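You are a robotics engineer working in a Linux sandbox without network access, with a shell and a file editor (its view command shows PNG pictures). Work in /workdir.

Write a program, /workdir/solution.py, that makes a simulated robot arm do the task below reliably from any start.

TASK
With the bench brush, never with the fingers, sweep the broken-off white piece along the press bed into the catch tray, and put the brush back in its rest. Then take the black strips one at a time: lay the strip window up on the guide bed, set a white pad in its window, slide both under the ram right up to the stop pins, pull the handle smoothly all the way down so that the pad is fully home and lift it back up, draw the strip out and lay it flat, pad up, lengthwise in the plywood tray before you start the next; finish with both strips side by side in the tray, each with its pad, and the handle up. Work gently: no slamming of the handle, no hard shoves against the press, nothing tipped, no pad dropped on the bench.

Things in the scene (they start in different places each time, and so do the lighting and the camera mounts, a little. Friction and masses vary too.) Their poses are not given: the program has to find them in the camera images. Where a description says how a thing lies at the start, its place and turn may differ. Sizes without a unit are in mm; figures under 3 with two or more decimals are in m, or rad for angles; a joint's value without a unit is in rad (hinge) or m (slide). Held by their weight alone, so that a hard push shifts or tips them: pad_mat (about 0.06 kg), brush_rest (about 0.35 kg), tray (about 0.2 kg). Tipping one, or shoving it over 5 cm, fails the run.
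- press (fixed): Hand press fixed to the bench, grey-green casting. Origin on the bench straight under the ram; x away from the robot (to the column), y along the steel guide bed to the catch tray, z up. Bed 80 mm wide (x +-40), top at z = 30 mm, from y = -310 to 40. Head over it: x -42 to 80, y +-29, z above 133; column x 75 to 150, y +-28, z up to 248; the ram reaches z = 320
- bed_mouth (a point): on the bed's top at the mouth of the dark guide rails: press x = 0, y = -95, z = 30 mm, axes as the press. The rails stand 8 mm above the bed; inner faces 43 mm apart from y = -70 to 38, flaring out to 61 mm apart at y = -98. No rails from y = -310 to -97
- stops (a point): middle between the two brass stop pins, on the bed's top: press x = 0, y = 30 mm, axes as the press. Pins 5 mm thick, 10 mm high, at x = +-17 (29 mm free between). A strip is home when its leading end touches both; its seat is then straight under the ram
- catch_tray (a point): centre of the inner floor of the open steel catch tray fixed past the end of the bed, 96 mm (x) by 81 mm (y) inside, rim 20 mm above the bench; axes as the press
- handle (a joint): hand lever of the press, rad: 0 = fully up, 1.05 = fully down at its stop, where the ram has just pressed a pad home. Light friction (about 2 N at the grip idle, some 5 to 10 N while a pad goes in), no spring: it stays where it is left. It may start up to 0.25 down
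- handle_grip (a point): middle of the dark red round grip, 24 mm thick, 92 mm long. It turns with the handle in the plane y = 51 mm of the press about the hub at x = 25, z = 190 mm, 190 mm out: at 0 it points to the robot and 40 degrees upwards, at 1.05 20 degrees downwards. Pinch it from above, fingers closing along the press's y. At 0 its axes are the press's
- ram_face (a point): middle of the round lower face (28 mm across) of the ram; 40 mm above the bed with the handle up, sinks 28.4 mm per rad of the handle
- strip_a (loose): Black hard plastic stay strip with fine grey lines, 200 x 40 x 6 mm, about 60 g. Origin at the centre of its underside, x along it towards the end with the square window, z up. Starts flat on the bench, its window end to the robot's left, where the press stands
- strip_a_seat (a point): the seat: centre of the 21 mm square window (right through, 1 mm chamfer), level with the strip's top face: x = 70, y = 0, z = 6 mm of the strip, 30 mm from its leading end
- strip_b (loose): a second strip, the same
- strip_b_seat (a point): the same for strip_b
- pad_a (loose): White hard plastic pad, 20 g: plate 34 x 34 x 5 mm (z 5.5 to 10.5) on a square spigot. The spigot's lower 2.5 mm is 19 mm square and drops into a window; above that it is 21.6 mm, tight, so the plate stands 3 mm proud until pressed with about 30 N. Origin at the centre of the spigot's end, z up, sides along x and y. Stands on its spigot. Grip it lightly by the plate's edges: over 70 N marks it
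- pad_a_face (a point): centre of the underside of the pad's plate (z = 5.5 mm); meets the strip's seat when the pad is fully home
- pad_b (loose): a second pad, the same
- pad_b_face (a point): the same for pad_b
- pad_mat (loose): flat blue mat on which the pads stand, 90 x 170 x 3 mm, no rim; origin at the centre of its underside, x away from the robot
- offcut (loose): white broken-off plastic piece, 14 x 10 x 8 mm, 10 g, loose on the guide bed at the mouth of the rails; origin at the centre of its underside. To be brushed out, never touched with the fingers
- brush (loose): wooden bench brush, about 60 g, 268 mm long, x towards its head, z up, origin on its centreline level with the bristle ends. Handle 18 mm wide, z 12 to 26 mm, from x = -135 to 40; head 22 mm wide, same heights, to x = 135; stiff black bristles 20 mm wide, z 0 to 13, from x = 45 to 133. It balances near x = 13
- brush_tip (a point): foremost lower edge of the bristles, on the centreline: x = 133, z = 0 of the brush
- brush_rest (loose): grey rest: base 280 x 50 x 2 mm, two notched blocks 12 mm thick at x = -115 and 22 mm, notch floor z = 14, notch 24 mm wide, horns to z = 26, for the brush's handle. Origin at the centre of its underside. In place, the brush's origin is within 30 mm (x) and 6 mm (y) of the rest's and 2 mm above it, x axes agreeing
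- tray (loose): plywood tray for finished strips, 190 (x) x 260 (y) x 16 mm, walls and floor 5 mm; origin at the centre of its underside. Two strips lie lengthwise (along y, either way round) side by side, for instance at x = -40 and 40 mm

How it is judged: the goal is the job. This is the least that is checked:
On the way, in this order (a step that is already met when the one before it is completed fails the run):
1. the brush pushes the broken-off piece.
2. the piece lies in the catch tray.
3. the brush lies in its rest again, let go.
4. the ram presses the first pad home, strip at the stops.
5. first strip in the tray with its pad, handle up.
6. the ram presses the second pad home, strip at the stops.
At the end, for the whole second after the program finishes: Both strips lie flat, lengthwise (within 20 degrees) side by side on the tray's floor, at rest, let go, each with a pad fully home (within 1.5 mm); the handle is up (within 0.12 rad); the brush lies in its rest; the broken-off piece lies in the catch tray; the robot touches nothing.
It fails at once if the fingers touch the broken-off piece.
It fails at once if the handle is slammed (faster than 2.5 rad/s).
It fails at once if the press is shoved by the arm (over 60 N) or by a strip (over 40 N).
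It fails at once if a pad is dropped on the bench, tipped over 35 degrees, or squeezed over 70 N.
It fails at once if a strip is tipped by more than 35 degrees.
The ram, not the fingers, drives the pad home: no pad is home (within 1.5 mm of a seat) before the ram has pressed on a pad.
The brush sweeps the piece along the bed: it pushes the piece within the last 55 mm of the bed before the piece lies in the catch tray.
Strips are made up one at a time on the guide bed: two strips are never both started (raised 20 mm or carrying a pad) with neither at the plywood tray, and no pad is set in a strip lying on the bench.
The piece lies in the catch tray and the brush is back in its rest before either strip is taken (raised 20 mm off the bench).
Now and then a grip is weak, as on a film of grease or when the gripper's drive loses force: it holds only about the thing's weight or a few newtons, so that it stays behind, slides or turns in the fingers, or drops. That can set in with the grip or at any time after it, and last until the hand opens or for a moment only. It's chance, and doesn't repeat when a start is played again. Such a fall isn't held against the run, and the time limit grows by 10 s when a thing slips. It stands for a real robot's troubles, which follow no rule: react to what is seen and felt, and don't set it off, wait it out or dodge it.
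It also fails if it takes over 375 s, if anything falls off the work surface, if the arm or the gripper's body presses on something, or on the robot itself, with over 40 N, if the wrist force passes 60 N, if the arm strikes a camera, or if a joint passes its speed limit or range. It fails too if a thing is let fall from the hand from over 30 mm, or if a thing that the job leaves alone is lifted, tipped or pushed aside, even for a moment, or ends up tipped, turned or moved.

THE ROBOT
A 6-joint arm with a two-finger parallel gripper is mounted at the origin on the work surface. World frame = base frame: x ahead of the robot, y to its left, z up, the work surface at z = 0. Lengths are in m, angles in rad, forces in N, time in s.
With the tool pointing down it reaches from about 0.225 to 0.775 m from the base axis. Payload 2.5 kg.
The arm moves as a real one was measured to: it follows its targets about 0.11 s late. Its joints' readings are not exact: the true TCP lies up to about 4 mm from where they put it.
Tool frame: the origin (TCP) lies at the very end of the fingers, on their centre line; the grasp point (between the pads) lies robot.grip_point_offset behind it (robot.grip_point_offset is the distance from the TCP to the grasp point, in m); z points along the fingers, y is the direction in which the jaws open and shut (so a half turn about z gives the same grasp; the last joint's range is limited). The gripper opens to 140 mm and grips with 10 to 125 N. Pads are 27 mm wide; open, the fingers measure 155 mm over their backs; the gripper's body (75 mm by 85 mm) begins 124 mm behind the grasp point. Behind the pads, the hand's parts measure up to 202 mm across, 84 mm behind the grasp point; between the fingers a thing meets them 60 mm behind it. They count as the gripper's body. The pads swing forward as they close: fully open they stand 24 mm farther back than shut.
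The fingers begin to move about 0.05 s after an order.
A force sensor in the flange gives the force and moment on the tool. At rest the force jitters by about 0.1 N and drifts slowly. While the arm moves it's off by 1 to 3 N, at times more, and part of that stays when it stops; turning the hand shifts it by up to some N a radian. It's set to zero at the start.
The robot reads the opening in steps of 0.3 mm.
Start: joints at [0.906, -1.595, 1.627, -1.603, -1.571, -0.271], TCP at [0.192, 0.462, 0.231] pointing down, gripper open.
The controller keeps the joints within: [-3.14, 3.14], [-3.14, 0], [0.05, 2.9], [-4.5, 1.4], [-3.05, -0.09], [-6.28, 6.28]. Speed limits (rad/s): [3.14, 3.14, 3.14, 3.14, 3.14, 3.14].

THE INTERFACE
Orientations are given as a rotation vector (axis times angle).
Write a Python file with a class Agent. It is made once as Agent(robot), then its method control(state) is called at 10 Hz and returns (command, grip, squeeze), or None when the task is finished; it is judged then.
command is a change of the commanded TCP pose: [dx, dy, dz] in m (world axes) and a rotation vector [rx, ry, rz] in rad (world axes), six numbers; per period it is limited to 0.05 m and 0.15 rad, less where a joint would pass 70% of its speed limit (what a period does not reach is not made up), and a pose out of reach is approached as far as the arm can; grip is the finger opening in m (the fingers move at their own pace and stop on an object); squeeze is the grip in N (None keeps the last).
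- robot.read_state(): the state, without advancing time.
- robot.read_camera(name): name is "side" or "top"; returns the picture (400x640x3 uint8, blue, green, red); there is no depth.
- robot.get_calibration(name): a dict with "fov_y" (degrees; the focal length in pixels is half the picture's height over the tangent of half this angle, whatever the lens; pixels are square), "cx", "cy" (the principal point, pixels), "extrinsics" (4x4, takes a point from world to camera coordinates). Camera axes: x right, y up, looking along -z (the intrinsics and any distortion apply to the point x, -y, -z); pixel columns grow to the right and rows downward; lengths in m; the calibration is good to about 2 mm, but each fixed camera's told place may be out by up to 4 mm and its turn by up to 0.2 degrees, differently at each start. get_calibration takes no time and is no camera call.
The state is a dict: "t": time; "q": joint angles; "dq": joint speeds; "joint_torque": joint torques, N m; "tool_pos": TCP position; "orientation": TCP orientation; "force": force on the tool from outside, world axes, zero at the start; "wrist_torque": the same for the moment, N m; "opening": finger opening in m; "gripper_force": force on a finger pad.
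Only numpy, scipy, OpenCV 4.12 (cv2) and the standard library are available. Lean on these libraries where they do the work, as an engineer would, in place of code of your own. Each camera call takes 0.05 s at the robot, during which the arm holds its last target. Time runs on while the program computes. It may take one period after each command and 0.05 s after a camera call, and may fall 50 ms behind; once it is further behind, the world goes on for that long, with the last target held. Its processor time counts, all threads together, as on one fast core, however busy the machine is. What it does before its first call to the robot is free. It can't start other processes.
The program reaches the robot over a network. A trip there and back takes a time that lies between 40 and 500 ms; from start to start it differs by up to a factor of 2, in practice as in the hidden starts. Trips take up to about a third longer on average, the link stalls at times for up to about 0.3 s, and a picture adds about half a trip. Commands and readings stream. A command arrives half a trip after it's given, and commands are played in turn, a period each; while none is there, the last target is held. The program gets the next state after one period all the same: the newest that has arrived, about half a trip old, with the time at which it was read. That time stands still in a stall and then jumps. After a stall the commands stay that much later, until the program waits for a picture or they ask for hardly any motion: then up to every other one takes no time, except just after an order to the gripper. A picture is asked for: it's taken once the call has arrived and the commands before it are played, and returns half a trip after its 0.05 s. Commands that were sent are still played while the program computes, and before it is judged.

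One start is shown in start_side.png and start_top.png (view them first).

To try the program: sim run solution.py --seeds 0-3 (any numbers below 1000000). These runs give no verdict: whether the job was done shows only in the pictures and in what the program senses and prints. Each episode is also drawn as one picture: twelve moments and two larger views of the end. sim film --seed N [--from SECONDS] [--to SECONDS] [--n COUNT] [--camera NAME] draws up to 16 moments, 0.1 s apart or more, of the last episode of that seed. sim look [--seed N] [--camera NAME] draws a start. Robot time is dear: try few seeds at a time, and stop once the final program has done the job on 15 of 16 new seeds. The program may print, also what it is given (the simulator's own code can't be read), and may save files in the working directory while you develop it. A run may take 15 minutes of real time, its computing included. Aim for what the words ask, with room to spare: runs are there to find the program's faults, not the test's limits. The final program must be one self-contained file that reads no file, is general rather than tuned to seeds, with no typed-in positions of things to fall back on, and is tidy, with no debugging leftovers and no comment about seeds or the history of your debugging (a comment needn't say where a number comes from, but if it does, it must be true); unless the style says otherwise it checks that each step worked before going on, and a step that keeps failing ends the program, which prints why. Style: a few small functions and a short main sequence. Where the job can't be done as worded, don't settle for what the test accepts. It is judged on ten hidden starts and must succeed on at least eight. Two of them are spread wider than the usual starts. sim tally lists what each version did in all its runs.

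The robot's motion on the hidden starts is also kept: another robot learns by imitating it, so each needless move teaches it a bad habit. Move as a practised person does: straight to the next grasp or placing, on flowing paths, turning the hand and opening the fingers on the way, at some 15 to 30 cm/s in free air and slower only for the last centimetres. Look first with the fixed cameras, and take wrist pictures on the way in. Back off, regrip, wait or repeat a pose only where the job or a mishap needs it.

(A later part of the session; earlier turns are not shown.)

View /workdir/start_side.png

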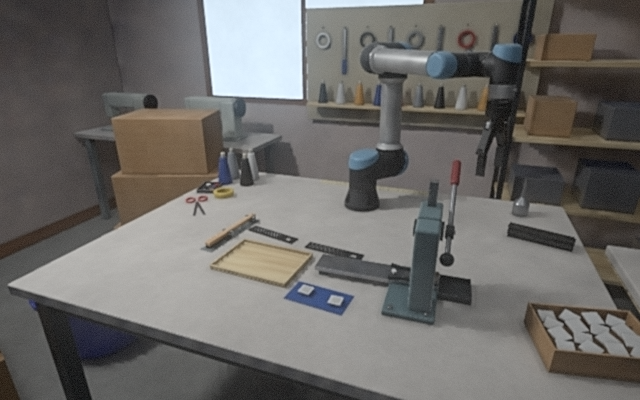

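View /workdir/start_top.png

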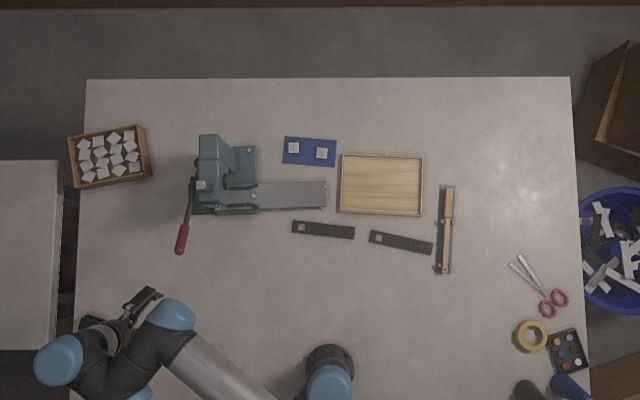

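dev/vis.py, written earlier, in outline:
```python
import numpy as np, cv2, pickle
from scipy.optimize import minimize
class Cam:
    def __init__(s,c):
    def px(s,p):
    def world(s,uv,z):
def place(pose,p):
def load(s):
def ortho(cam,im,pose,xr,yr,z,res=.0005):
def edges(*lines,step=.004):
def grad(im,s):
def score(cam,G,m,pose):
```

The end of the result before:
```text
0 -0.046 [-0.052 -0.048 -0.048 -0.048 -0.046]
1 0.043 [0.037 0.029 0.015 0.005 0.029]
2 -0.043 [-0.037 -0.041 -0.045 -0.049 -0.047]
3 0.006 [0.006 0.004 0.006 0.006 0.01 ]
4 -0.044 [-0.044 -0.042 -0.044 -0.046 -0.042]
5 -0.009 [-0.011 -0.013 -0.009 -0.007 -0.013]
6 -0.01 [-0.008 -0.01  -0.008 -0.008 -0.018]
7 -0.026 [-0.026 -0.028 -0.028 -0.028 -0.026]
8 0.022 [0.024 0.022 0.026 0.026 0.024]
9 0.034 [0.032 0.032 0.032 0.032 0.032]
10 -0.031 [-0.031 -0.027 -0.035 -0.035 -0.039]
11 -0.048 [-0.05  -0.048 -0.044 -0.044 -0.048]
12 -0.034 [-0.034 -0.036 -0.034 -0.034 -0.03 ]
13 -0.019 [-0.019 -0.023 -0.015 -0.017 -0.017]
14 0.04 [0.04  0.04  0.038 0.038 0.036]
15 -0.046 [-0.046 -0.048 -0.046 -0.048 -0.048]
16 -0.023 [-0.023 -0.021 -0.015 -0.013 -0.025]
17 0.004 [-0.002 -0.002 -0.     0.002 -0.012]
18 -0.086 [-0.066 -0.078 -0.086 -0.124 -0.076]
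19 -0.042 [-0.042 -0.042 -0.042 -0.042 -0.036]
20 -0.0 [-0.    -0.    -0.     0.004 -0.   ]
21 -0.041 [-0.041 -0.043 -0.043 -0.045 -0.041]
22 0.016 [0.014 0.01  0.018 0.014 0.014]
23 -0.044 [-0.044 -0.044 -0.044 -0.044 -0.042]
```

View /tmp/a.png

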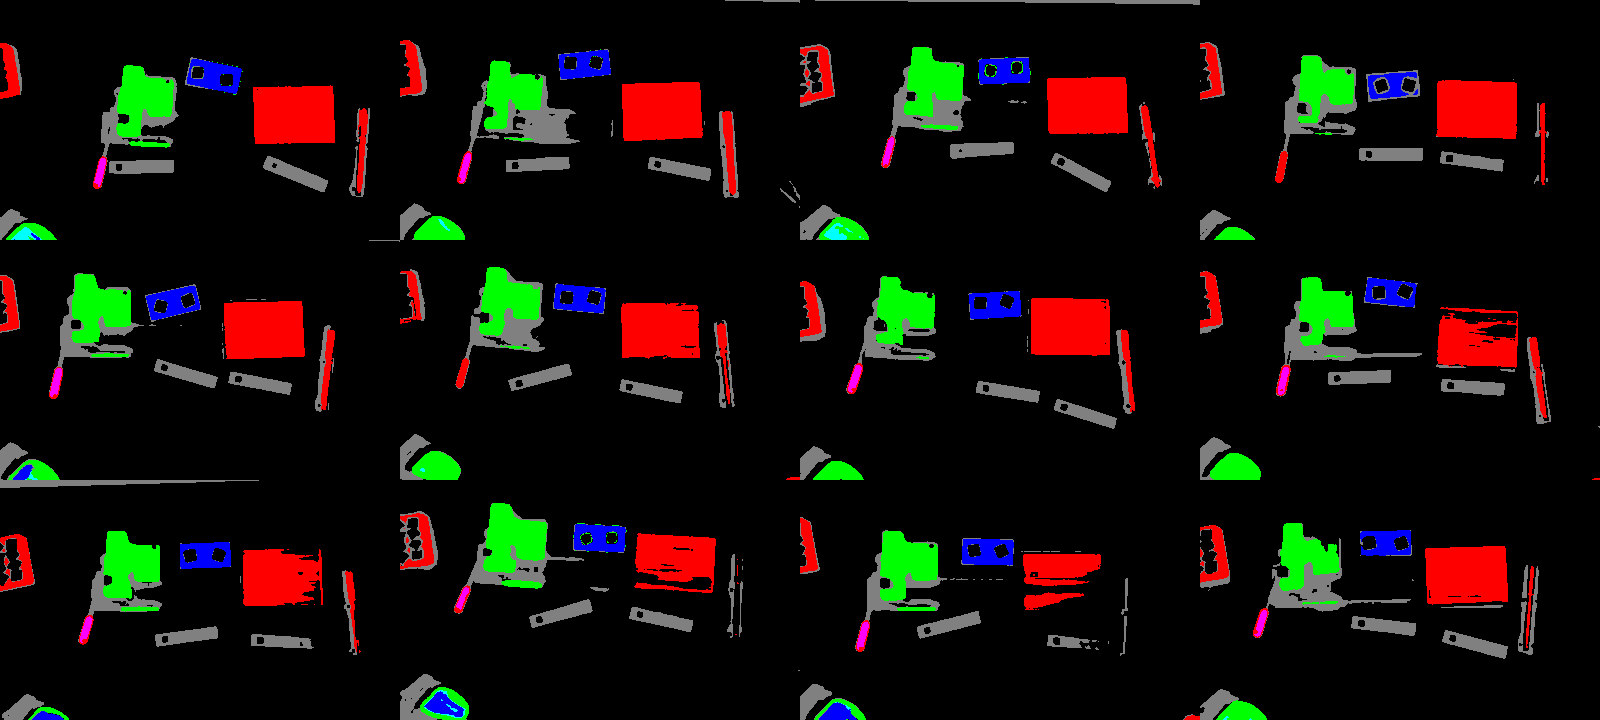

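```bash
cd /workdir; cat > dev/exp1.py <<'E'
import numpy as np, pickle, time
from collections import deque
from scipy.spatial.transform import Rotation as Ro
W=np.array([1,3,4,3,1])/12
class Agent:
    def __init__(s,robot): s.r=robot; s.g=None; s.log=[]; s.pics=[]
    def control(s,st):
        s.st=st
        if s.g is None:
            x=Ro.from_rotvec(st['orientation']).as_matrix()[:,0]
            s.p=np.r_[st['tool_pos'],np.arctan2(x[1],x[0])]; s.sent=s.p.copy(); s.q=deque([s.p]*5,5); s.open=.054; s.g=s.main()
        try: next(s.g)
        except StopIteration:
            pickle.dump((s.log,s.pics,{n:s.r.get_calibration(n) for n in('top','side')}),open('data/e1_%d.pkl'%time.time_ns(),'wb')); return None
        s.q.append(s.p.copy()); n=W@np.array(s.q); d=n-s.sent; s.sent=n; s.log.append((st,n))
        return [*d[:3],0,0,d[3]],s.open,20
    def go(s,p,v=.28):
        p=np.array(p,float); a=s.p.copy(); n=int(np.ceil(max(np.linalg.norm((p-a)[:3])/v,abs(p[3]-a[3])/1.2)*10))
        for i in range(n): s.p=a+(p-a)*(i+1)/n; yield
    def wait(s,n):
        for i in range(n): yield
    def touch(s,x,y):
        yield from s.go([x,y,.05,1.57]); yield from s.go([x,y,.004,1.57],.08); yield from s.wait(8)
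        f0=s.st['force'].copy(); out=[]
        while True:
            s.p[2]-=.0002; yield
            f=s.st['force']-f0; out.append((s.sent[2]*1e3,s.st['tool_pos'][2]*1e3,f[2]))
            if f[2]>8 or s.p[2]<-.012: break
        for i in range(8):
            yield; f=s.st['force']-f0; out.append((s.sent[2]*1e3,s.st['tool_pos'][2]*1e3,f[2]))
        print(x,y,f0.round(1),s.st['opening'],(s.st['tool_pos']-s.sent[:3]).round(4),np.round(out[-16:],1).tolist())
        yield from s.go([x,y,.05,1.57],.1)
    def pic(s,p):
        yield from s.go(p); yield from s.wait(5)
        s.pics.append((s.p.copy(),s.r.read_camera('top'),s.r.read_camera('side')))
    def main(s):
        yield from s.go([.2,.2,.2,1])
        yield from s.touch(.25,.12)
        yield from s.touch(.27,-.15)
        yield from s.pic([.38,-.37,.07,0])
        yield from s.pic([.53,-.0,.07,1.57])
        yield from s.pic([.68,.05,.07,1.57])
        yield from s.go([.76,-.1,.07,1.57])
        yield from s.touch(.72,-.2)
E
sim run dev/exp1.py --seeds 3-5; python3 - <<'E'
import glob,pickle,cv2,numpy as np
f=sorted(glob.glob('data/e1_*'))[0]; log,pics,cal=pickle.load(open(f,'rb'))
cv2.imwrite('/tmp/a.png',cv2.resize(np.vstack([np.hstack([p[1][60:330,150:550],p[2][60:330,130:530]]) for p in pics]),None,fx=2.3,fy=2.3,interpolation=cv2.INTER_CUBIC))
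for st,n in log[:45]: print(round(st['t'],2),n.round(4),st['tool_pos'].round(4),st['force'].round(1),st['wrist_torque'].round(3),round(st['opening'],4))
E
```

View /tmp/a.png

```text
seed 3: stopped at 7.83 s: the force at the wrist passed 60 N (7.83 s)
  peaks (forces smoothed over 0.04 s; joint_speed as a share of its limit): {'wrist_N': 60.01, 'joint_speed': 0.42}
seed 4: stopped at 7.83 s: the force at the wrist passed 60 N (7.83 s)
  peaks (forces smoothed over 0.04 s; joint_speed as a share of its limit): {'wrist_N': 60.63, 'joint_speed': 0.42}
seed 5: stopped at 7.86 s: the force at the wrist passed 60 N (7.86 s)
  peaks (forces smoothed over 0.04 s; joint_speed as a share of its limit): {'wrist_N': 60.0, 'joint_speed': 0.42}
seed 3 drawn, picture: /workdir/pics/film_29_3.png
seed 4 drawn, picture: /workdir/pics/film_29_4.png
seed 5 drawn, picture: /workdir/pics/film_29_5.png
3 run
Traceback (most recent call last):
  File "<stdin>", line 2, in <module>
IndexError: list index out of range
```

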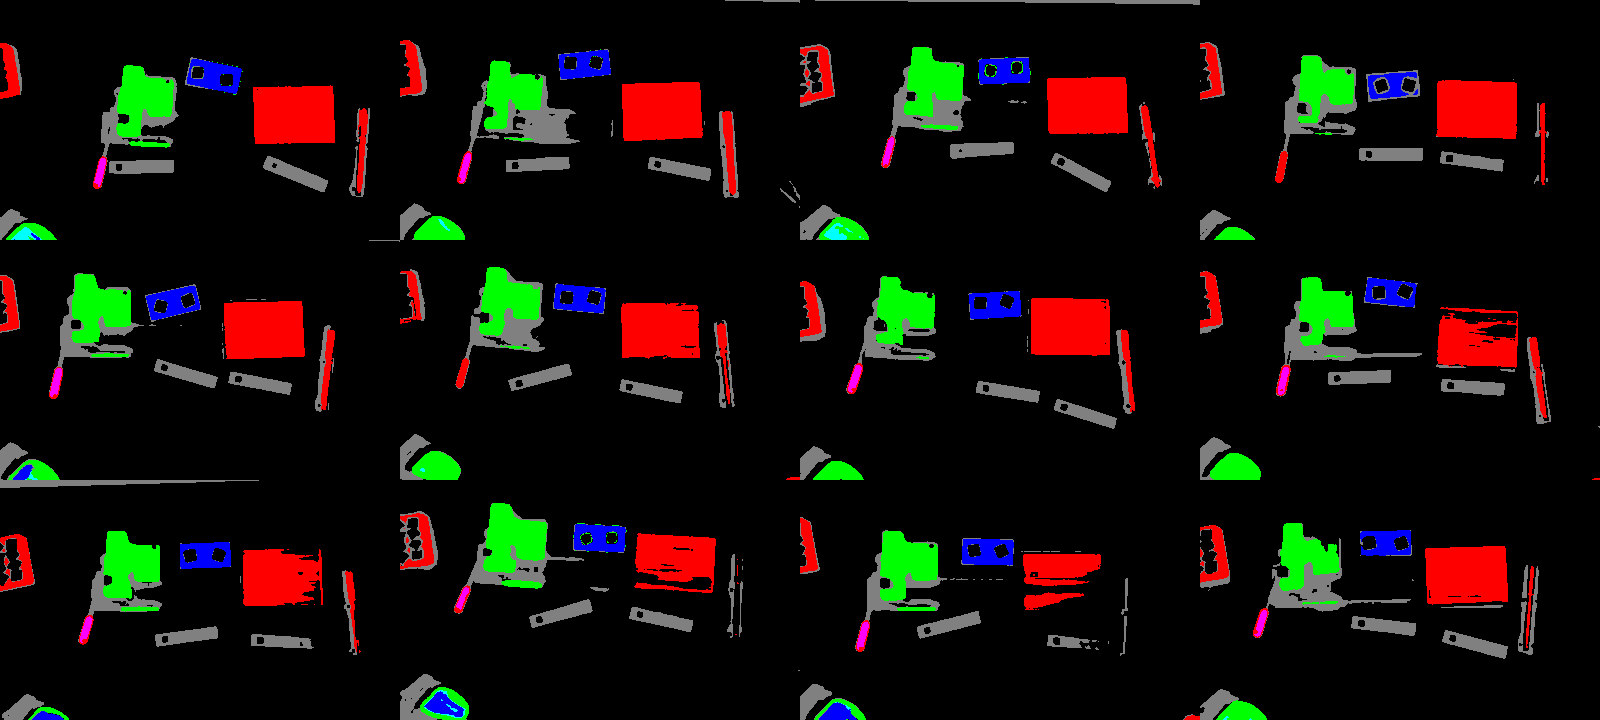

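```bash
cd /workdir; sed -i 's/^            if f\[2\]>8 or/            print(round(s.st["t"],2),np.round(out[-1],2),f.round(1),s.st["opening"],flush=True)\n            if f[2]>2 or/' dev/exp1.py; sim run dev/exp1.py --seeds 3 | cut -c1-600 | tail -70
```

View /workdir/pics/film_29_3.png

```text
    11.59 [ 3.    3.75 -0.4 ] [-0.5  0.1 -0.4] 0.053901
    11.7 [ 2.8   3.55 -0.24] [-0.4  0.  -0.2] 0.053901
    11.8 [ 2.6   3.35 -0.43] [-0.6  0.3 -0.4] 0.053901
    11.88 [ 2.4   3.19 -0.17] [-0.3  0.4 -0.2] 0.053901
    12.01 [ 2.2   2.94 -0.53] [-0.3  0.2 -0.5] 0.053901
    12.11 [ 2.    2.74 -0.16] [-0.3  0.4 -0.2] 0.053901
    12.21 [ 1.8   2.54 -0.23] [-0.6  0.7 -0.2] 0.053901
    12.31 [ 1.6   2.34 -0.43] [-0.   0.3 -0.4] 0.053901
    12.41 [ 1.4   2.14 -0.35] [-0.1 -0.1 -0.4] 0.053901
    12.5 [ 1.2   1.95 -0.24] [-0.4  0.2 -0.2] 0.053901
    12.61 [ 1.    1.73 -0.75] [-0.3  0.7 -0.8] 0.053901
    12.68 [ 0.8   1.59 -0.79] [-0.3  0.2 -0.8] 0.053901
    12.78 [ 0.6   1.4  -0.52] [-0.3  0.2 -0.5] 0.053901
    12.89 [ 0.4   1.17 -0.71] [-0.6  0.2 -0.7] 0.053901
    12.99 [ 0.2   0.97 -0.77] [-0.5  0.5 -0.8] 0.053901
    13.09 [-0.    0.76 -0.58] [-0.6  0.5 -0.6] 0.053901
    13.2 [-0.2   0.55 -0.44] [-0.6  0.5 -0.4] 0.053901
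    13.29 [-0.4   0.37 -0.66] [-0.7  0.3 -0.7] 0.053901
    13.39 [-0.6   0.17 -1.19] [-0.6  0.5 -1.2] 0.053901
    13.5 [-0.8  -0.05 -0.85] [-0.4  0.5 -0.9] 0.053901
    13.61 [-1.   -0.27 -1.1 ] [-0.4  0.7 -1.1] 0.053901
    13.71 [-1.2  -0.47 -0.84] [-0.3  0.5 -0.8] 0.053901
    13.81 [-1.4  -0.67 -0.42] [-0.8  0.3 -0.4] 0.053901
    13.9 [-1.6  -0.85 -0.6 ] [-0.6  0.6 -0.6] 0.053901
    14.01 [-1.8  -1.07 -0.41] [-0.5  0.7 -0.4] 0.053901
    14.09 [-2.   -1.23 -0.52] [-0.8  0.8 -0.5] 0.053901
    14.2 [-2.2  -1.45 -0.83] [-0.5  1.1 -0.8] 0.053901
    14.28 [-2.4  -1.61 -0.45] [-0.3  0.8 -0.4] 0.053901
    14.39 [-2.6  -1.83 -0.44] [-0.7  0.6 -0.4] 0.053901
    14.5 [-2.8  -2.05 -0.68] [-0.4  0.8 -0.7] 0.053901
    14.6 [-3.   -2.25 -0.63] [-1.   0.7 -0.6] 0.053901
    14.7 [-3.2  -2.45 -0.45] [-1.   0.9 -0.4] 0.053901
    14.81 [-3.4  -2.66 -0.5 ] [-0.9  0.5 -0.5] 0.053901
    14.88 [-3.6  -2.81 -0.6 ] [-1.3  0.8 -0.6] 0.053901
    15.0 [-3.8  -3.05 -0.66] [-1.1  0.8 -0.7] 0.053901
    15.09 [-4.   -3.23 -0.82] [-0.8  0.4 -0.8] 0.053901
    15.2 [-4.2  -3.41  4.29] [-1.5  1.6  4.3] 0.053901
    0.27 -0.15 [-0.2 -0.4 -0.3] 0.053901 [ 0.0002 -0.0003  0.0009] [[-2.8, -2.0, -0.7], [-3.0, -2.2, -0.6], [-3.2, -2.4, -0.4], [-3.4, -2.7, -0.5], [-3.6, -2.8, -0.6], [-3.8, -3.0, -0.7], [-4.0, -3.2, -0.8], [-4.2, -3.4, 4.3], [-4.4, -3.5, 11.2], [-4.5, -3.5, 22.4], [-4.6, -3.6, 28.0], [-4.6, -3.6, 37.7], [-4.6, -3.7, 45.4], [-4.6, -3.7, 50.0], [-4.6, -3.7, 51.5], [-4.6, -3.7, 51.6]]
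    26.51 [ 3.98  4.   -0.11] [ 0.3 -0.  -0.1] 0.053901
    26.61 [ 3.92  4.   -0.41] [-0.  -0.  -0.4] 0.053901
    26.71 [ 3.78  4.   -0.19] [ 0.4 -0.  -0.2] 0.053901
    26.81 [ 3.6   3.99 -0.15] [ 0.2  0.1 -0.1] 0.053901
    26.92 [ 3.4   3.93 -0.24] [ 0.2 -0.2 -0.2] 0.053901
    27.02 [ 3.2   3.81 -0.07] [-0.1  0.1 -0.1] 0.053901
    27.11 [ 3.    3.66 -0.35] [ 0.2 -0.1 -0.3] 0.053901
    27.22 [ 2.8   3.45 -0.39] [ 0.3 -0.5 -0.4] 0.053901
    27.31 [ 2.6   3.27 -0.35] [-0.1 -0.4 -0.3] 0.053901
    27.41 [ 2.4   3.07 -0.55] [-0.2 -0.5 -0.6] 0.053901
    27.5 [ 2.2   2.88 -0.85] [-0.1 -0.1 -0.9] 0.053901
    27.6 [ 2.    2.69 -0.78] [-0.  -0.5 -0.8] 0.053901
    27.71 [ 1.8   2.47 -0.69] [ 0.  -0.8 -0.7] 0.053901
    27.79 [ 1.6   2.3  -0.41] [-0.1 -0.7 -0.4] 0.053901
    27.89 [ 1.4   2.09 -0.57] [-0.1 -0.8 -0.6] 0.053901
    27.98 [ 1.2   1.92 -0.69] [ 0.  -1.  -0.7] 0.053901
    28.07 [ 1.    1.74 -0.39] [ 0.  -1.  -0.4] 0.053901
    28.22 [ 0.8   1.46 -0.21] [-0.1 -0.7 -0.2] 0.053901
    28.31 [ 0.6   1.26 -0.51] [ 0.1 -0.7 -0.5] 0.053901
    28.4 [ 0.4   1.09 -0.44] [ 0.1 -0.9 -0.4] 0.053901
    28.52 [ 0.2   0.85 -0.17] [ 0.2 -0.6 -0.2] 0.053901
    28.62 [-0.    0.65 -0.62] [ 0.1 -0.5 -0.6] 0.053901
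    28.71 [-0.2   0.47 -0.31] [ 0.1 -0.4 -0.3] 0.053901
    28.82 [-0.4   0.25 -0.49] [ 0.1 -0.1 -0.5] 0.053901
    28.91 [-0.6   0.07 -0.6 ] [ 0.4 -0.4 -0.6] 0.053901
    28.99 [-0.8  -0.1  -0.32] [ 0.3 -0.4 -0.3] 0.053901
    29.12 [-1.   -0.34 -0.5 ] [ 0.6 -0.5 -0.5] 0.053901
    29.22 [-1.2  -0.5   1.07] [-0.  -0.1  1.1] 0.053901
    29.29 [-1.4  -0.54  2.12] [-1.   0.1  2.1] 0.053901
    0.72 -0.2 [-0.6  0.2 -0.4] 0.053901 [ 0.0001 -0.      0.0011] [[-0.0, 0.6, -0.6], [-0.2, 0.5, -0.3], [-0.4, 0.3, -0.5], [-0.6, 0.1, -0.6], [-0.8, -0.1, -0.3], [-1.0, -0.3, -0.5], [-1.2, -0.5, 1.1], [-1.4, -0.5, 2.1], [-1.6, -0.6, 5.1], [-1.7, -0.6, 6.1], [-1.8, -0.6, 8.2], [-1.8, -0.7, 10.2], [-1.8, -0.7, 11.7], [-1.8, -0.7, 12.1], [-1.8, -0.7, 12.6], [-1.8, -0.7, 12.7]]
seed 3 drawn, picture: /workdir/pics/film_30_3.png
1 run
```

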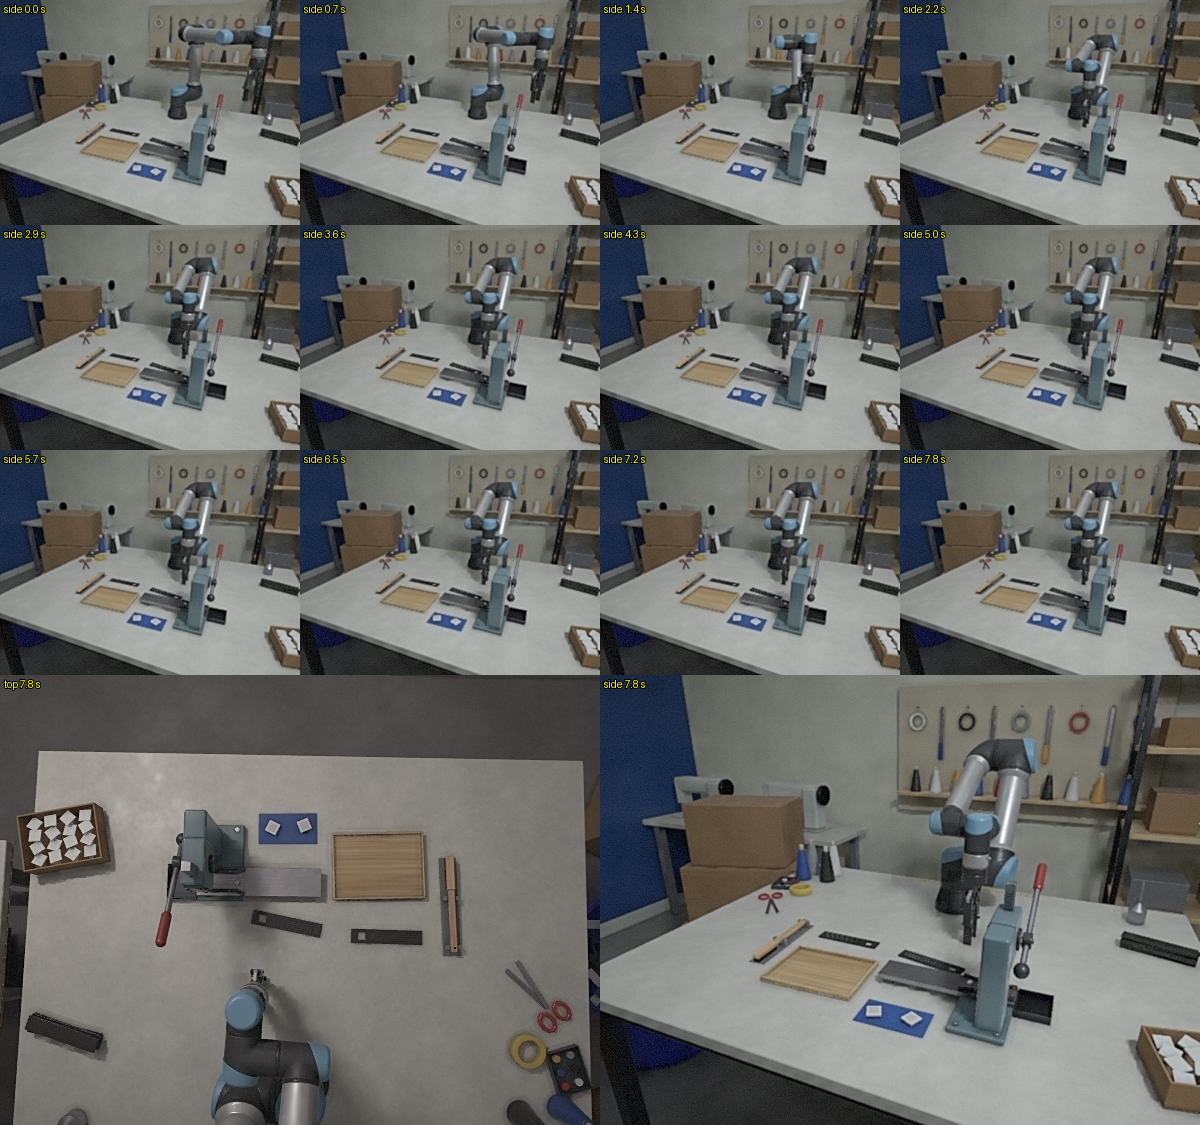

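```bash
cd /workdir; python3 - <<'E'
import glob,pickle,cv2,numpy as np
f=sorted(glob.glob('data/e1_*'))[0]; log,pics,cal=pickle.load(open(f,'rb'))
cv2.imwrite('/tmp/a.png',cv2.resize(np.vstack([np.hstack([p[1][60:330,150:550],p[2][60:330,130:530]]) for p in pics]),None,fx=2.3,fy=2.3,interpolation=cv2.INTER_CUBIC))
for st,n in log[:36]: print(round(st['t'],2),n.round(4),st['tool_pos'].round(4),st['force'].round(1),st['wrist_torque'].round(3),round(st['opening'],4))
s=open('dev/exp1.py').read()
a=s.index('    def touch');b=s.index('    def pic')
s=s[:a]+'''    def touch(s,x,y):
        yield from s.go([x,y,.05,1.57]); yield from s.go([x,y,.002,1.57],.08); yield from s.wait(7)
        f0=s.st['force'].copy(); t0=s.st['t']; pk=0
        while s.st['force'][2]-f0[2]<3:
            s.p[2]=s.st['tool_pos'][2]-.001; s.q.extend([s.p.copy()]*5); yield
        z=s.st['tool_pos'][2]; t1=s.st['t']; s.p[2]=z+.001; s.q.extend([s.p.copy()]*5)
        for i in range(5):
            pk=max(pk,s.st['force'][2]); yield
        print(x,y,'z %.2f peak %.1f dt %.1f'%(z*1e3,pk,t1-t0))
        yield from s.go([x,y,.05,1.57],.1)
    def main(s):
        yield from s.go([.2,.2,.2,1])
        yield from s.touch(.27,.12)
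        yield from s.touch(.29,-.28)
        yield from s.go([.75,-.2,.07,1.57])
        yield from s.touch(.72,-.2)
'''
open('dev/exp2.py','w').write(s)
E
sim run dev/exp2.py --seeds 3-8
```

View /tmp/a.png

```text
0.0 [0.1919 0.4596 0.2309 1.1755] [0.1918 0.4617 0.2312] [0. 0. 0.] [-0.006  0.001  0.005] 0.14
0.01 [0.1922 0.4508 0.2299 1.1696] [0.1918 0.4617 0.2312] [-0.   0.3 -0.3] [ 0.001  0.005 -0.002] 0.14
0.1 [0.1927 0.4334 0.2278 1.1578] [0.1918 0.4617 0.2312] [-0.1  0.  -0.1] [-0.003  0.002 -0.002] 0.14
0.21 [0.1935 0.4094 0.225  1.1416] [0.1919 0.4612 0.2311] [-0.4  0.4  0.2] [ 0.044 -0.004 -0.012] 0.1281
0.31 [0.1943 0.3832 0.2218 1.1239] [0.192  0.4585 0.2307] [-0.   1.6 -0.8] [ 0.125 -0.004 -0.   ] 0.1031
0.4 [0.1951 0.357  0.2187 1.1062] [0.1923 0.451  0.2299] [-0.2  1.3 -0.7] [ 0.172 -0.001 -0.001] 0.08
0.48 [0.1959 0.3309 0.2156 1.0885] [0.1927 0.4384 0.2284] [ 0.4 -0.3 -0. ] [0.174 0.004 0.003] 0.0593
0.61 [0.1967 0.3047 0.2125 1.0708] [0.1938 0.4109 0.2253] [-0.9  0.9  0.5] [ 0.044  0.013 -0.002] 0.0539
0.7 [0.1976 0.2785 0.2094 1.0531] [0.1945 0.3875 0.2227] [ 0.5  0.5 -0.2] [0.004 0.007 0.   ] 0.0539
0.8 [0.1984 0.2523 0.2062 1.0354] [0.1953 0.3624 0.2197] [-0.2  0.7 -1.9] [ 0.037  0.025 -0.008] 0.0539
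0.91 [0.1997 0.2274 0.2016 1.026 ] [0.1962 0.3351 0.2165] [ 0.1  1.3 -1.3] [0.001 0.016 0.003] 0.0539
1.01 [0.2026 0.2061 0.1924 1.0413] [0.1971 0.309  0.2134] [ 0.2  0.2 -1.4] [-0.007  0.008 -0.012] 0.0539
1.11 [0.2077 0.1898 0.177  1.0897] [0.1979 0.2828 0.2103] [ 1.3 -0.2 -1.3] [-0.006  0.003 -0.007] 0.0539
1.21 [0.2143 0.1771 0.1571 1.1629] [0.1989 0.2568 0.207 ] [-0.4 -1.1 -0.5] [-0.029  0.029 -0.01 ] 0.0539
1.3 [0.2214 0.1657 0.1357 1.2443] [0.2001 0.234  0.2027] [-0.2 -0.8 -0.1] [-0.063  0.043  0.002] 0.0539
1.38 [0.2286 0.1543 0.1143 1.3257] [0.202  0.2158 0.1963] [-0.6 -1.6  1. ] [-0.142  0.06  -0.018] 0.0539
1.5 [0.2357 0.1429 0.0929 1.4071] [0.2067 0.1958 0.1819] [-1.5 -1.  -0.6] [-0.076  0.06  -0.004] 0.0539
1.61 [0.2423 0.1324 0.0726 1.4818] [0.2132 0.1809 0.1621] [-1.3 -1.4  1.6] [-0.041  0.045  0.002] 0.0539
1.71 [0.247  0.1248 0.0557 1.5361] [0.2201 0.1689 0.1413] [ 0.7 -0.5  0.4] [-0.003  0.03  -0.001] 0.0539
1.79 [0.2494 0.121  0.0435 1.5632] [0.226  0.1593 0.1235] [ 0.7 -1.6 -0. ] [-0.005  0.027 -0.004] 0.0539
1.88 [0.25   0.12   0.0347 1.57  ] [0.2326 0.1488 0.1038] [-0.8 -1.2 -2.8] [-0.015  0.017  0.011] 0.0539
2.01 [0.25  0.12  0.027 1.57 ] [0.2408 0.1355 0.0782] [-0.7  0.5 -1.4] [-0.058 -0.018 -0.003] 0.0539
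2.1 [0.25   0.12   0.0193 1.57  ] [0.2454 0.1278 0.0619] [-1.7 -1.1 -1.1] [-0.084 -0.025  0.008] 0.0539
2.21 [0.25   0.12   0.0123 1.57  ] [0.2485 0.1224 0.0471] [-0.4 -0.3 -1.4] [-0.066 -0.019  0.011] 0.0539
2.3 [0.25   0.12   0.0072 1.57  ] [0.2496 0.1206 0.038 ] [ 0.1 -0.7 -0.6] [-0.03  -0.008  0.01 ] 0.0539
2.41 [0.25   0.12   0.0046 1.57  ] [0.25   0.1201 0.0291] [-0.4 -0.9  0.5] [-0.002  0.005 -0.004] 0.0539
2.51 [0.25  0.12  0.004 1.57 ] [0.25   0.12   0.0214] [-0.8 -0.5 -0.9] [0.004 0.016 0.009] 0.0539
2.59 [0.25  0.12  0.004 1.57 ] [0.25   0.12   0.0154] [-0.2 -0.  -1.7] [0.01  0.001 0.007] 0.0539
2.7 [0.25  0.12  0.004 1.57 ] [0.2499 0.12   0.0092] [-0.9 -0.1 -2.2] [-0.003  0.027  0.005] 0.0539
2.8 [0.25  0.12  0.004 1.57 ] [0.25   0.12   0.0058] [-0.2 -1.1 -1.1] [-0.002 -0.004 -0.002] 0.0539
2.87 [0.25  0.12  0.004 1.57 ] [0.2499 0.12   0.0047] [ 0.3 -0.6 -0.5] [ 0.     0.005 -0.   ] 0.0539
3.0 [0.25  0.12  0.004 1.57 ] [0.25  0.12  0.004] [-0.5 -0.6 -0.3] [-0.001  0.008 -0.005] 0.0539
3.1 [0.25   0.12   0.0039 1.57  ] [0.25  0.12  0.004] [-0.1 -0.9 -0.3] [0.008 0.005 0.006] 0.0539
3.21 [0.25   0.12   0.0038 1.57  ] [0.25  0.12  0.004] [-0.3 -0.6 -0.8] [0.003 0.012 0.   ] 0.0539
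3.3 [0.25   0.12   0.0036 1.57  ] [0.25  0.12  0.004] [ 0.  -0.7 -0.4] [ 0.009  0.01  -0.005] 0.0539
3.41 [0.25   0.12   0.0034 1.57  ] [0.25  0.12  0.004] [-0.  -0.9 -0.4] [-0.003  0.002  0.011] 0.0539
seed 3: ran (20.77 s)
  peaks (forces smoothed over 0.04 s; joint_speed as a share of its limit): {'wrist_N': 37.19, 'joint_speed': 0.42}
  printed:
    0.27 0.12 z -3.27 peak 29.0 dt 2.6
    0.29 -0.28 z -4.08 peak 25.4 dt 3.0
    0.72 -0.2 z -0.53 peak 7.1 dt 1.5
seed 4: ran (19.95 s)
  peaks (forces smoothed over 0.04 s; joint_speed as a share of its limit): {'wrist_N': 35.32, 'joint_speed': 0.41}
  printed:
    0.27 0.12 z -3.24 peak 31.2 dt 2.4
    0.29 -0.28 z 1.59 peak 13.6 dt 0.4
    0.72 -0.2 z -5.55 peak 9.4 dt 3.5
seed 5: ran (23.47 s)
  peaks (forces smoothed over 0.04 s; joint_speed as a share of its limit): {'wrist_N': 32.88, 'joint_speed': 0.42}
  printed:
    0.27 0.12 z -3.26 peak 31.3 dt 2.8
    0.29 -0.28 z -4.07 peak 20.4 dt 3.0
    0.72 -0.2 z -5.56 peak 10.6 dt 3.9
seed 6: ran (22.3 s)
  peaks (forces smoothed over 0.04 s; joint_speed as a share of its limit): {'wrist_N': 37.13, 'joint_speed': 0.42}
  printed:
    0.27 0.12 z -3.27 peak 33.1 dt 2.6
    0.29 -0.28 z -4.14 peak 21.5 dt 2.7
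    0.72 -0.2 z -5.54 peak 9.3 dt 3.2
seed 7: ran (20.68 s)
  peaks (forces smoothed over 0.04 s; joint_speed as a share of its limit): {'wrist_N': 32.55, 'joint_speed': 0.41}
  printed:
    0.27 0.12 z -3.28 peak 31.1 dt 2.0
    0.29 -0.28 z -4.07 peak 16.1 dt 2.2
    0.72 -0.2 z -5.54 peak 7.6 dt 2.8
seed 8: ran (19.61 s)
  peaks (forces smoothed over 0.04 s; joint_speed as a share of its limit): {'wrist_N': 36.94, 'joint_speed': 0.42}
  printed:
    0.27 0.12 z -3.29 peak 37.5 dt 2.3
    0.29 -0.28 z -4.06 peak 17.7 dt 2.5
    0.72 -0.2 z -0.56 peak 9.7 dt 1.2
seed 3 drawn, picture: /workdir/pics/film_36_3.png
seed 4 drawn, picture: /workdir/pics/film_36_4.png
seed 5 drawn, picture: /workdir/pics/film_36_5.png
seed 6 drawn, picture: /workdir/pics/film_36_6.png
seed 7 drawn, picture: /workdir/pics/film_36_7.png
seed 8 drawn, picture: /workdir/pics/film_36_8.png
6 run
```

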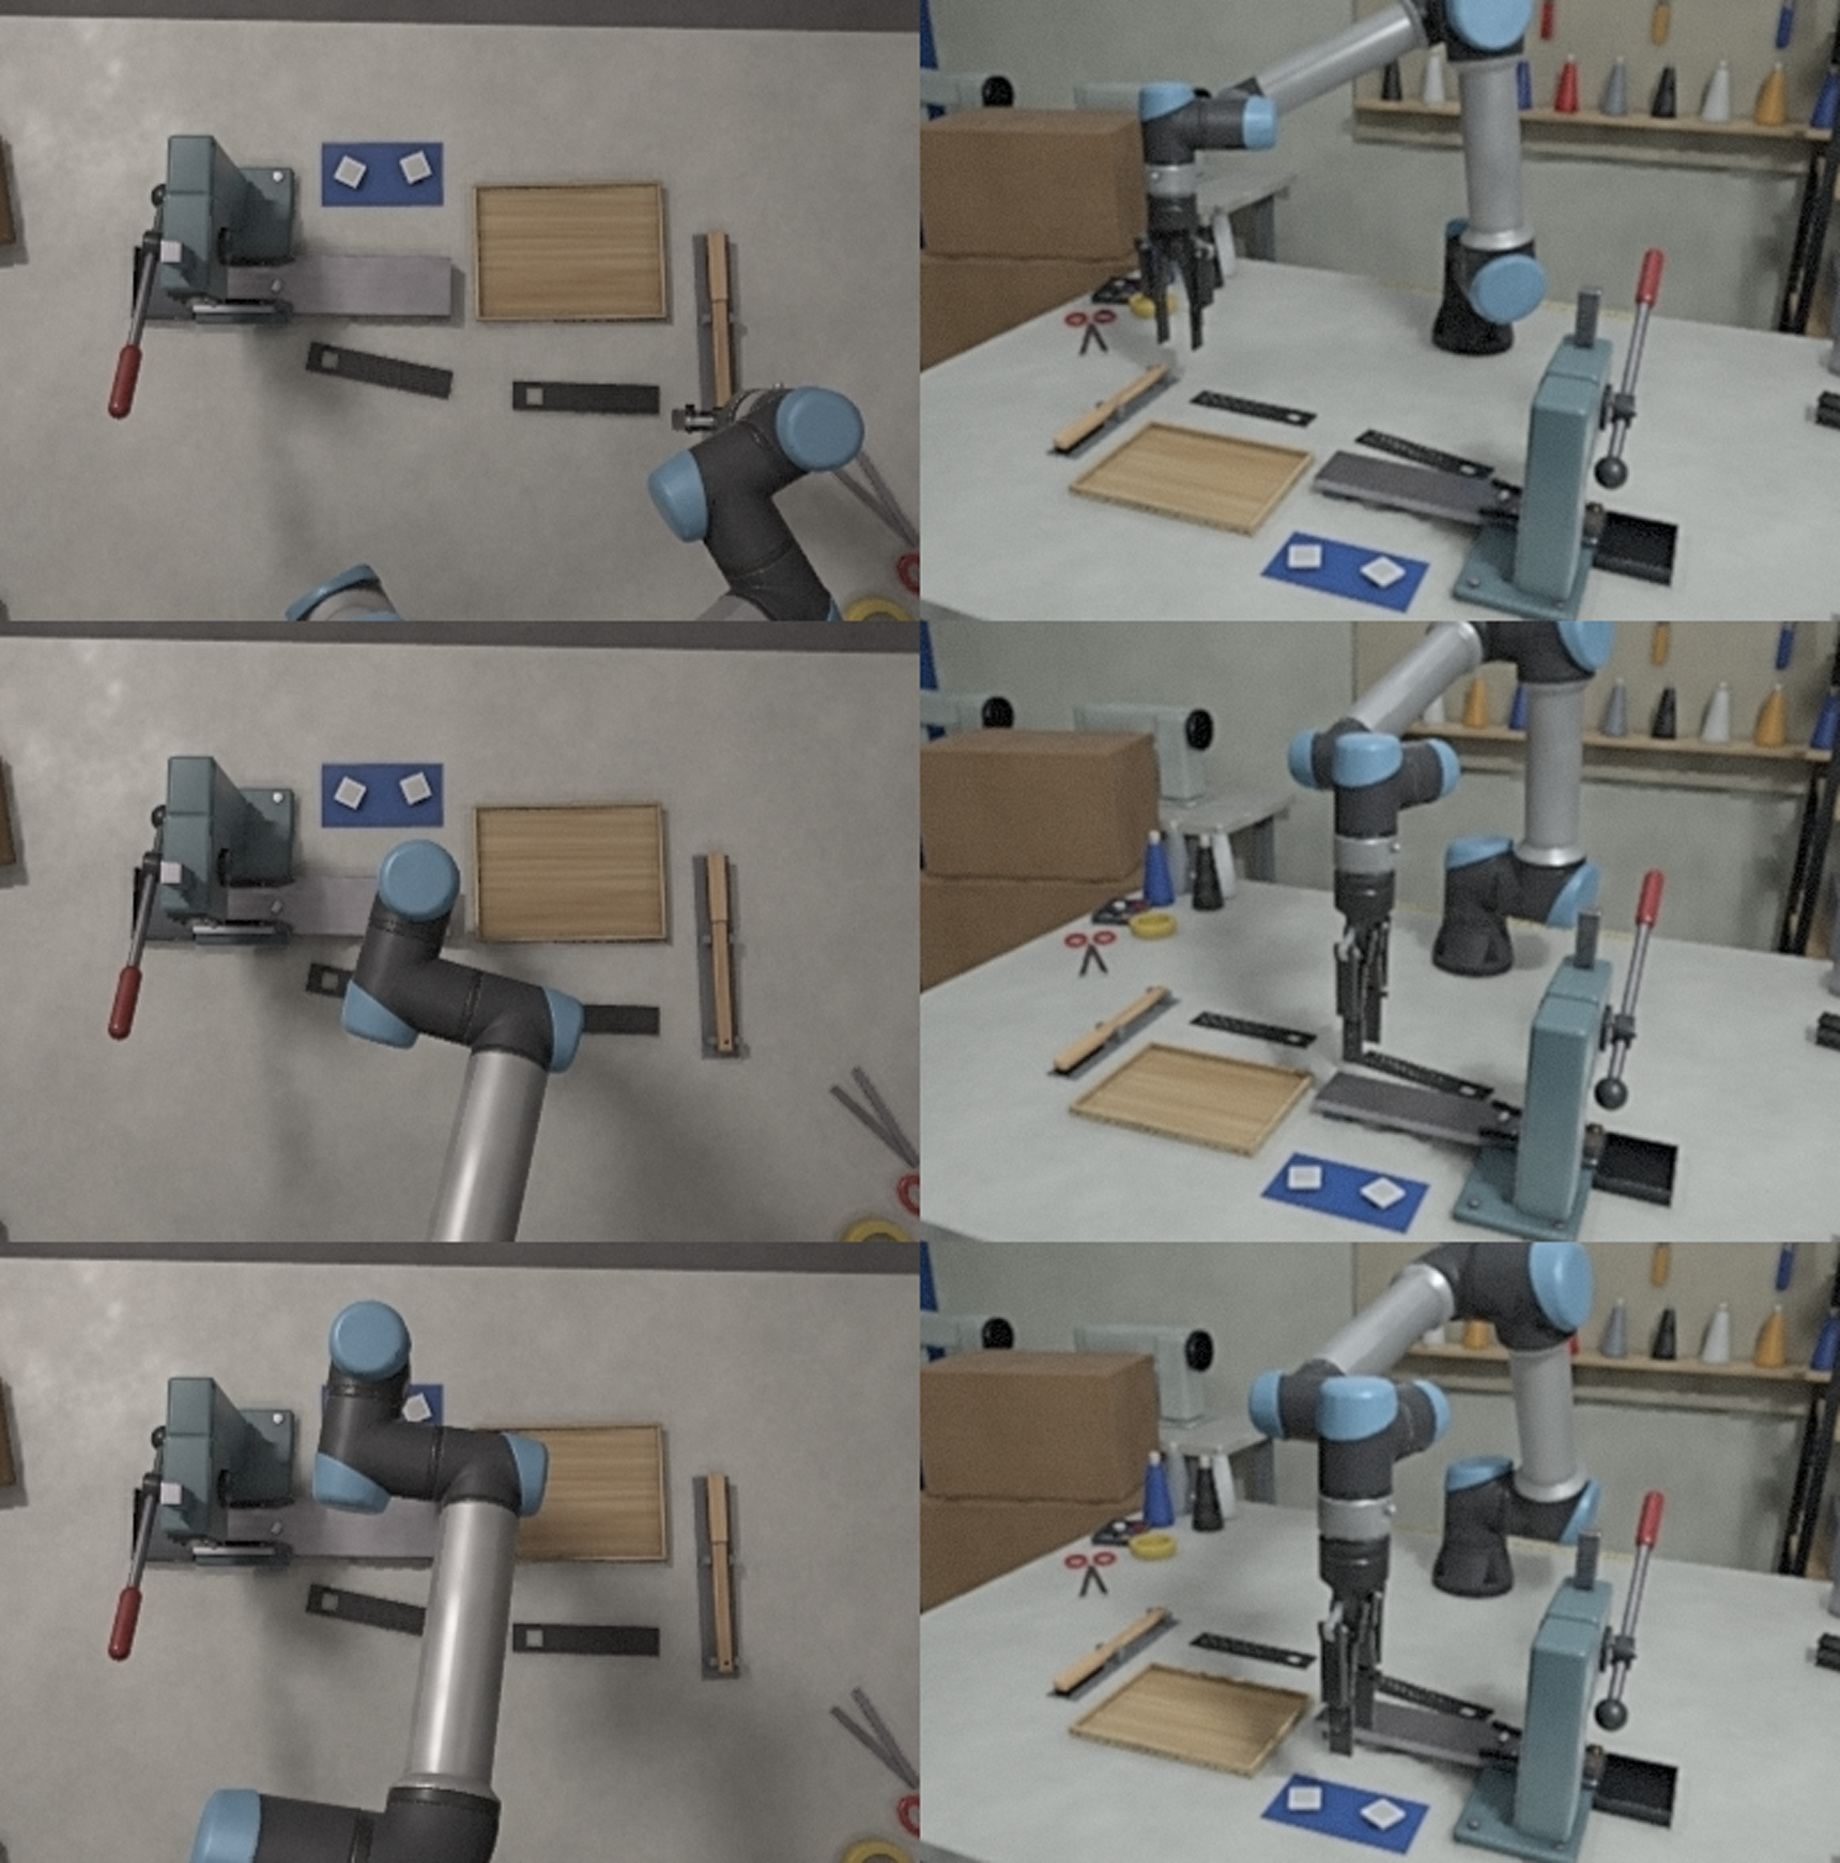

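```bash
cd /workdir; cat > dev/p7.py <<'E'
import sys; sys.path.insert(0,'dev')
from vis import *
out=[]
for s in range(24):
    cam,im=load(s)['top']; a=np.clip(ortho(cam,im,(0,0,0),(-.05,.11),(-.12,.12),.0,.0008)*1.6,0,255).astype(np.uint8)
    for t in np.arange(-1.6,1.6,.15): a[int((.11-.075*np.cos(t))/.0008),int((.12-.075*np.sin(t))/.0008)]=(0,0,255)
    out.append(a)
cv2.imwrite('/tmp/a.png',np.vstack([np.hstack(out[i:i+6]) for i in range(0,24,6)]))
E
python3 dev/p7.py
```

View /tmp/a.png

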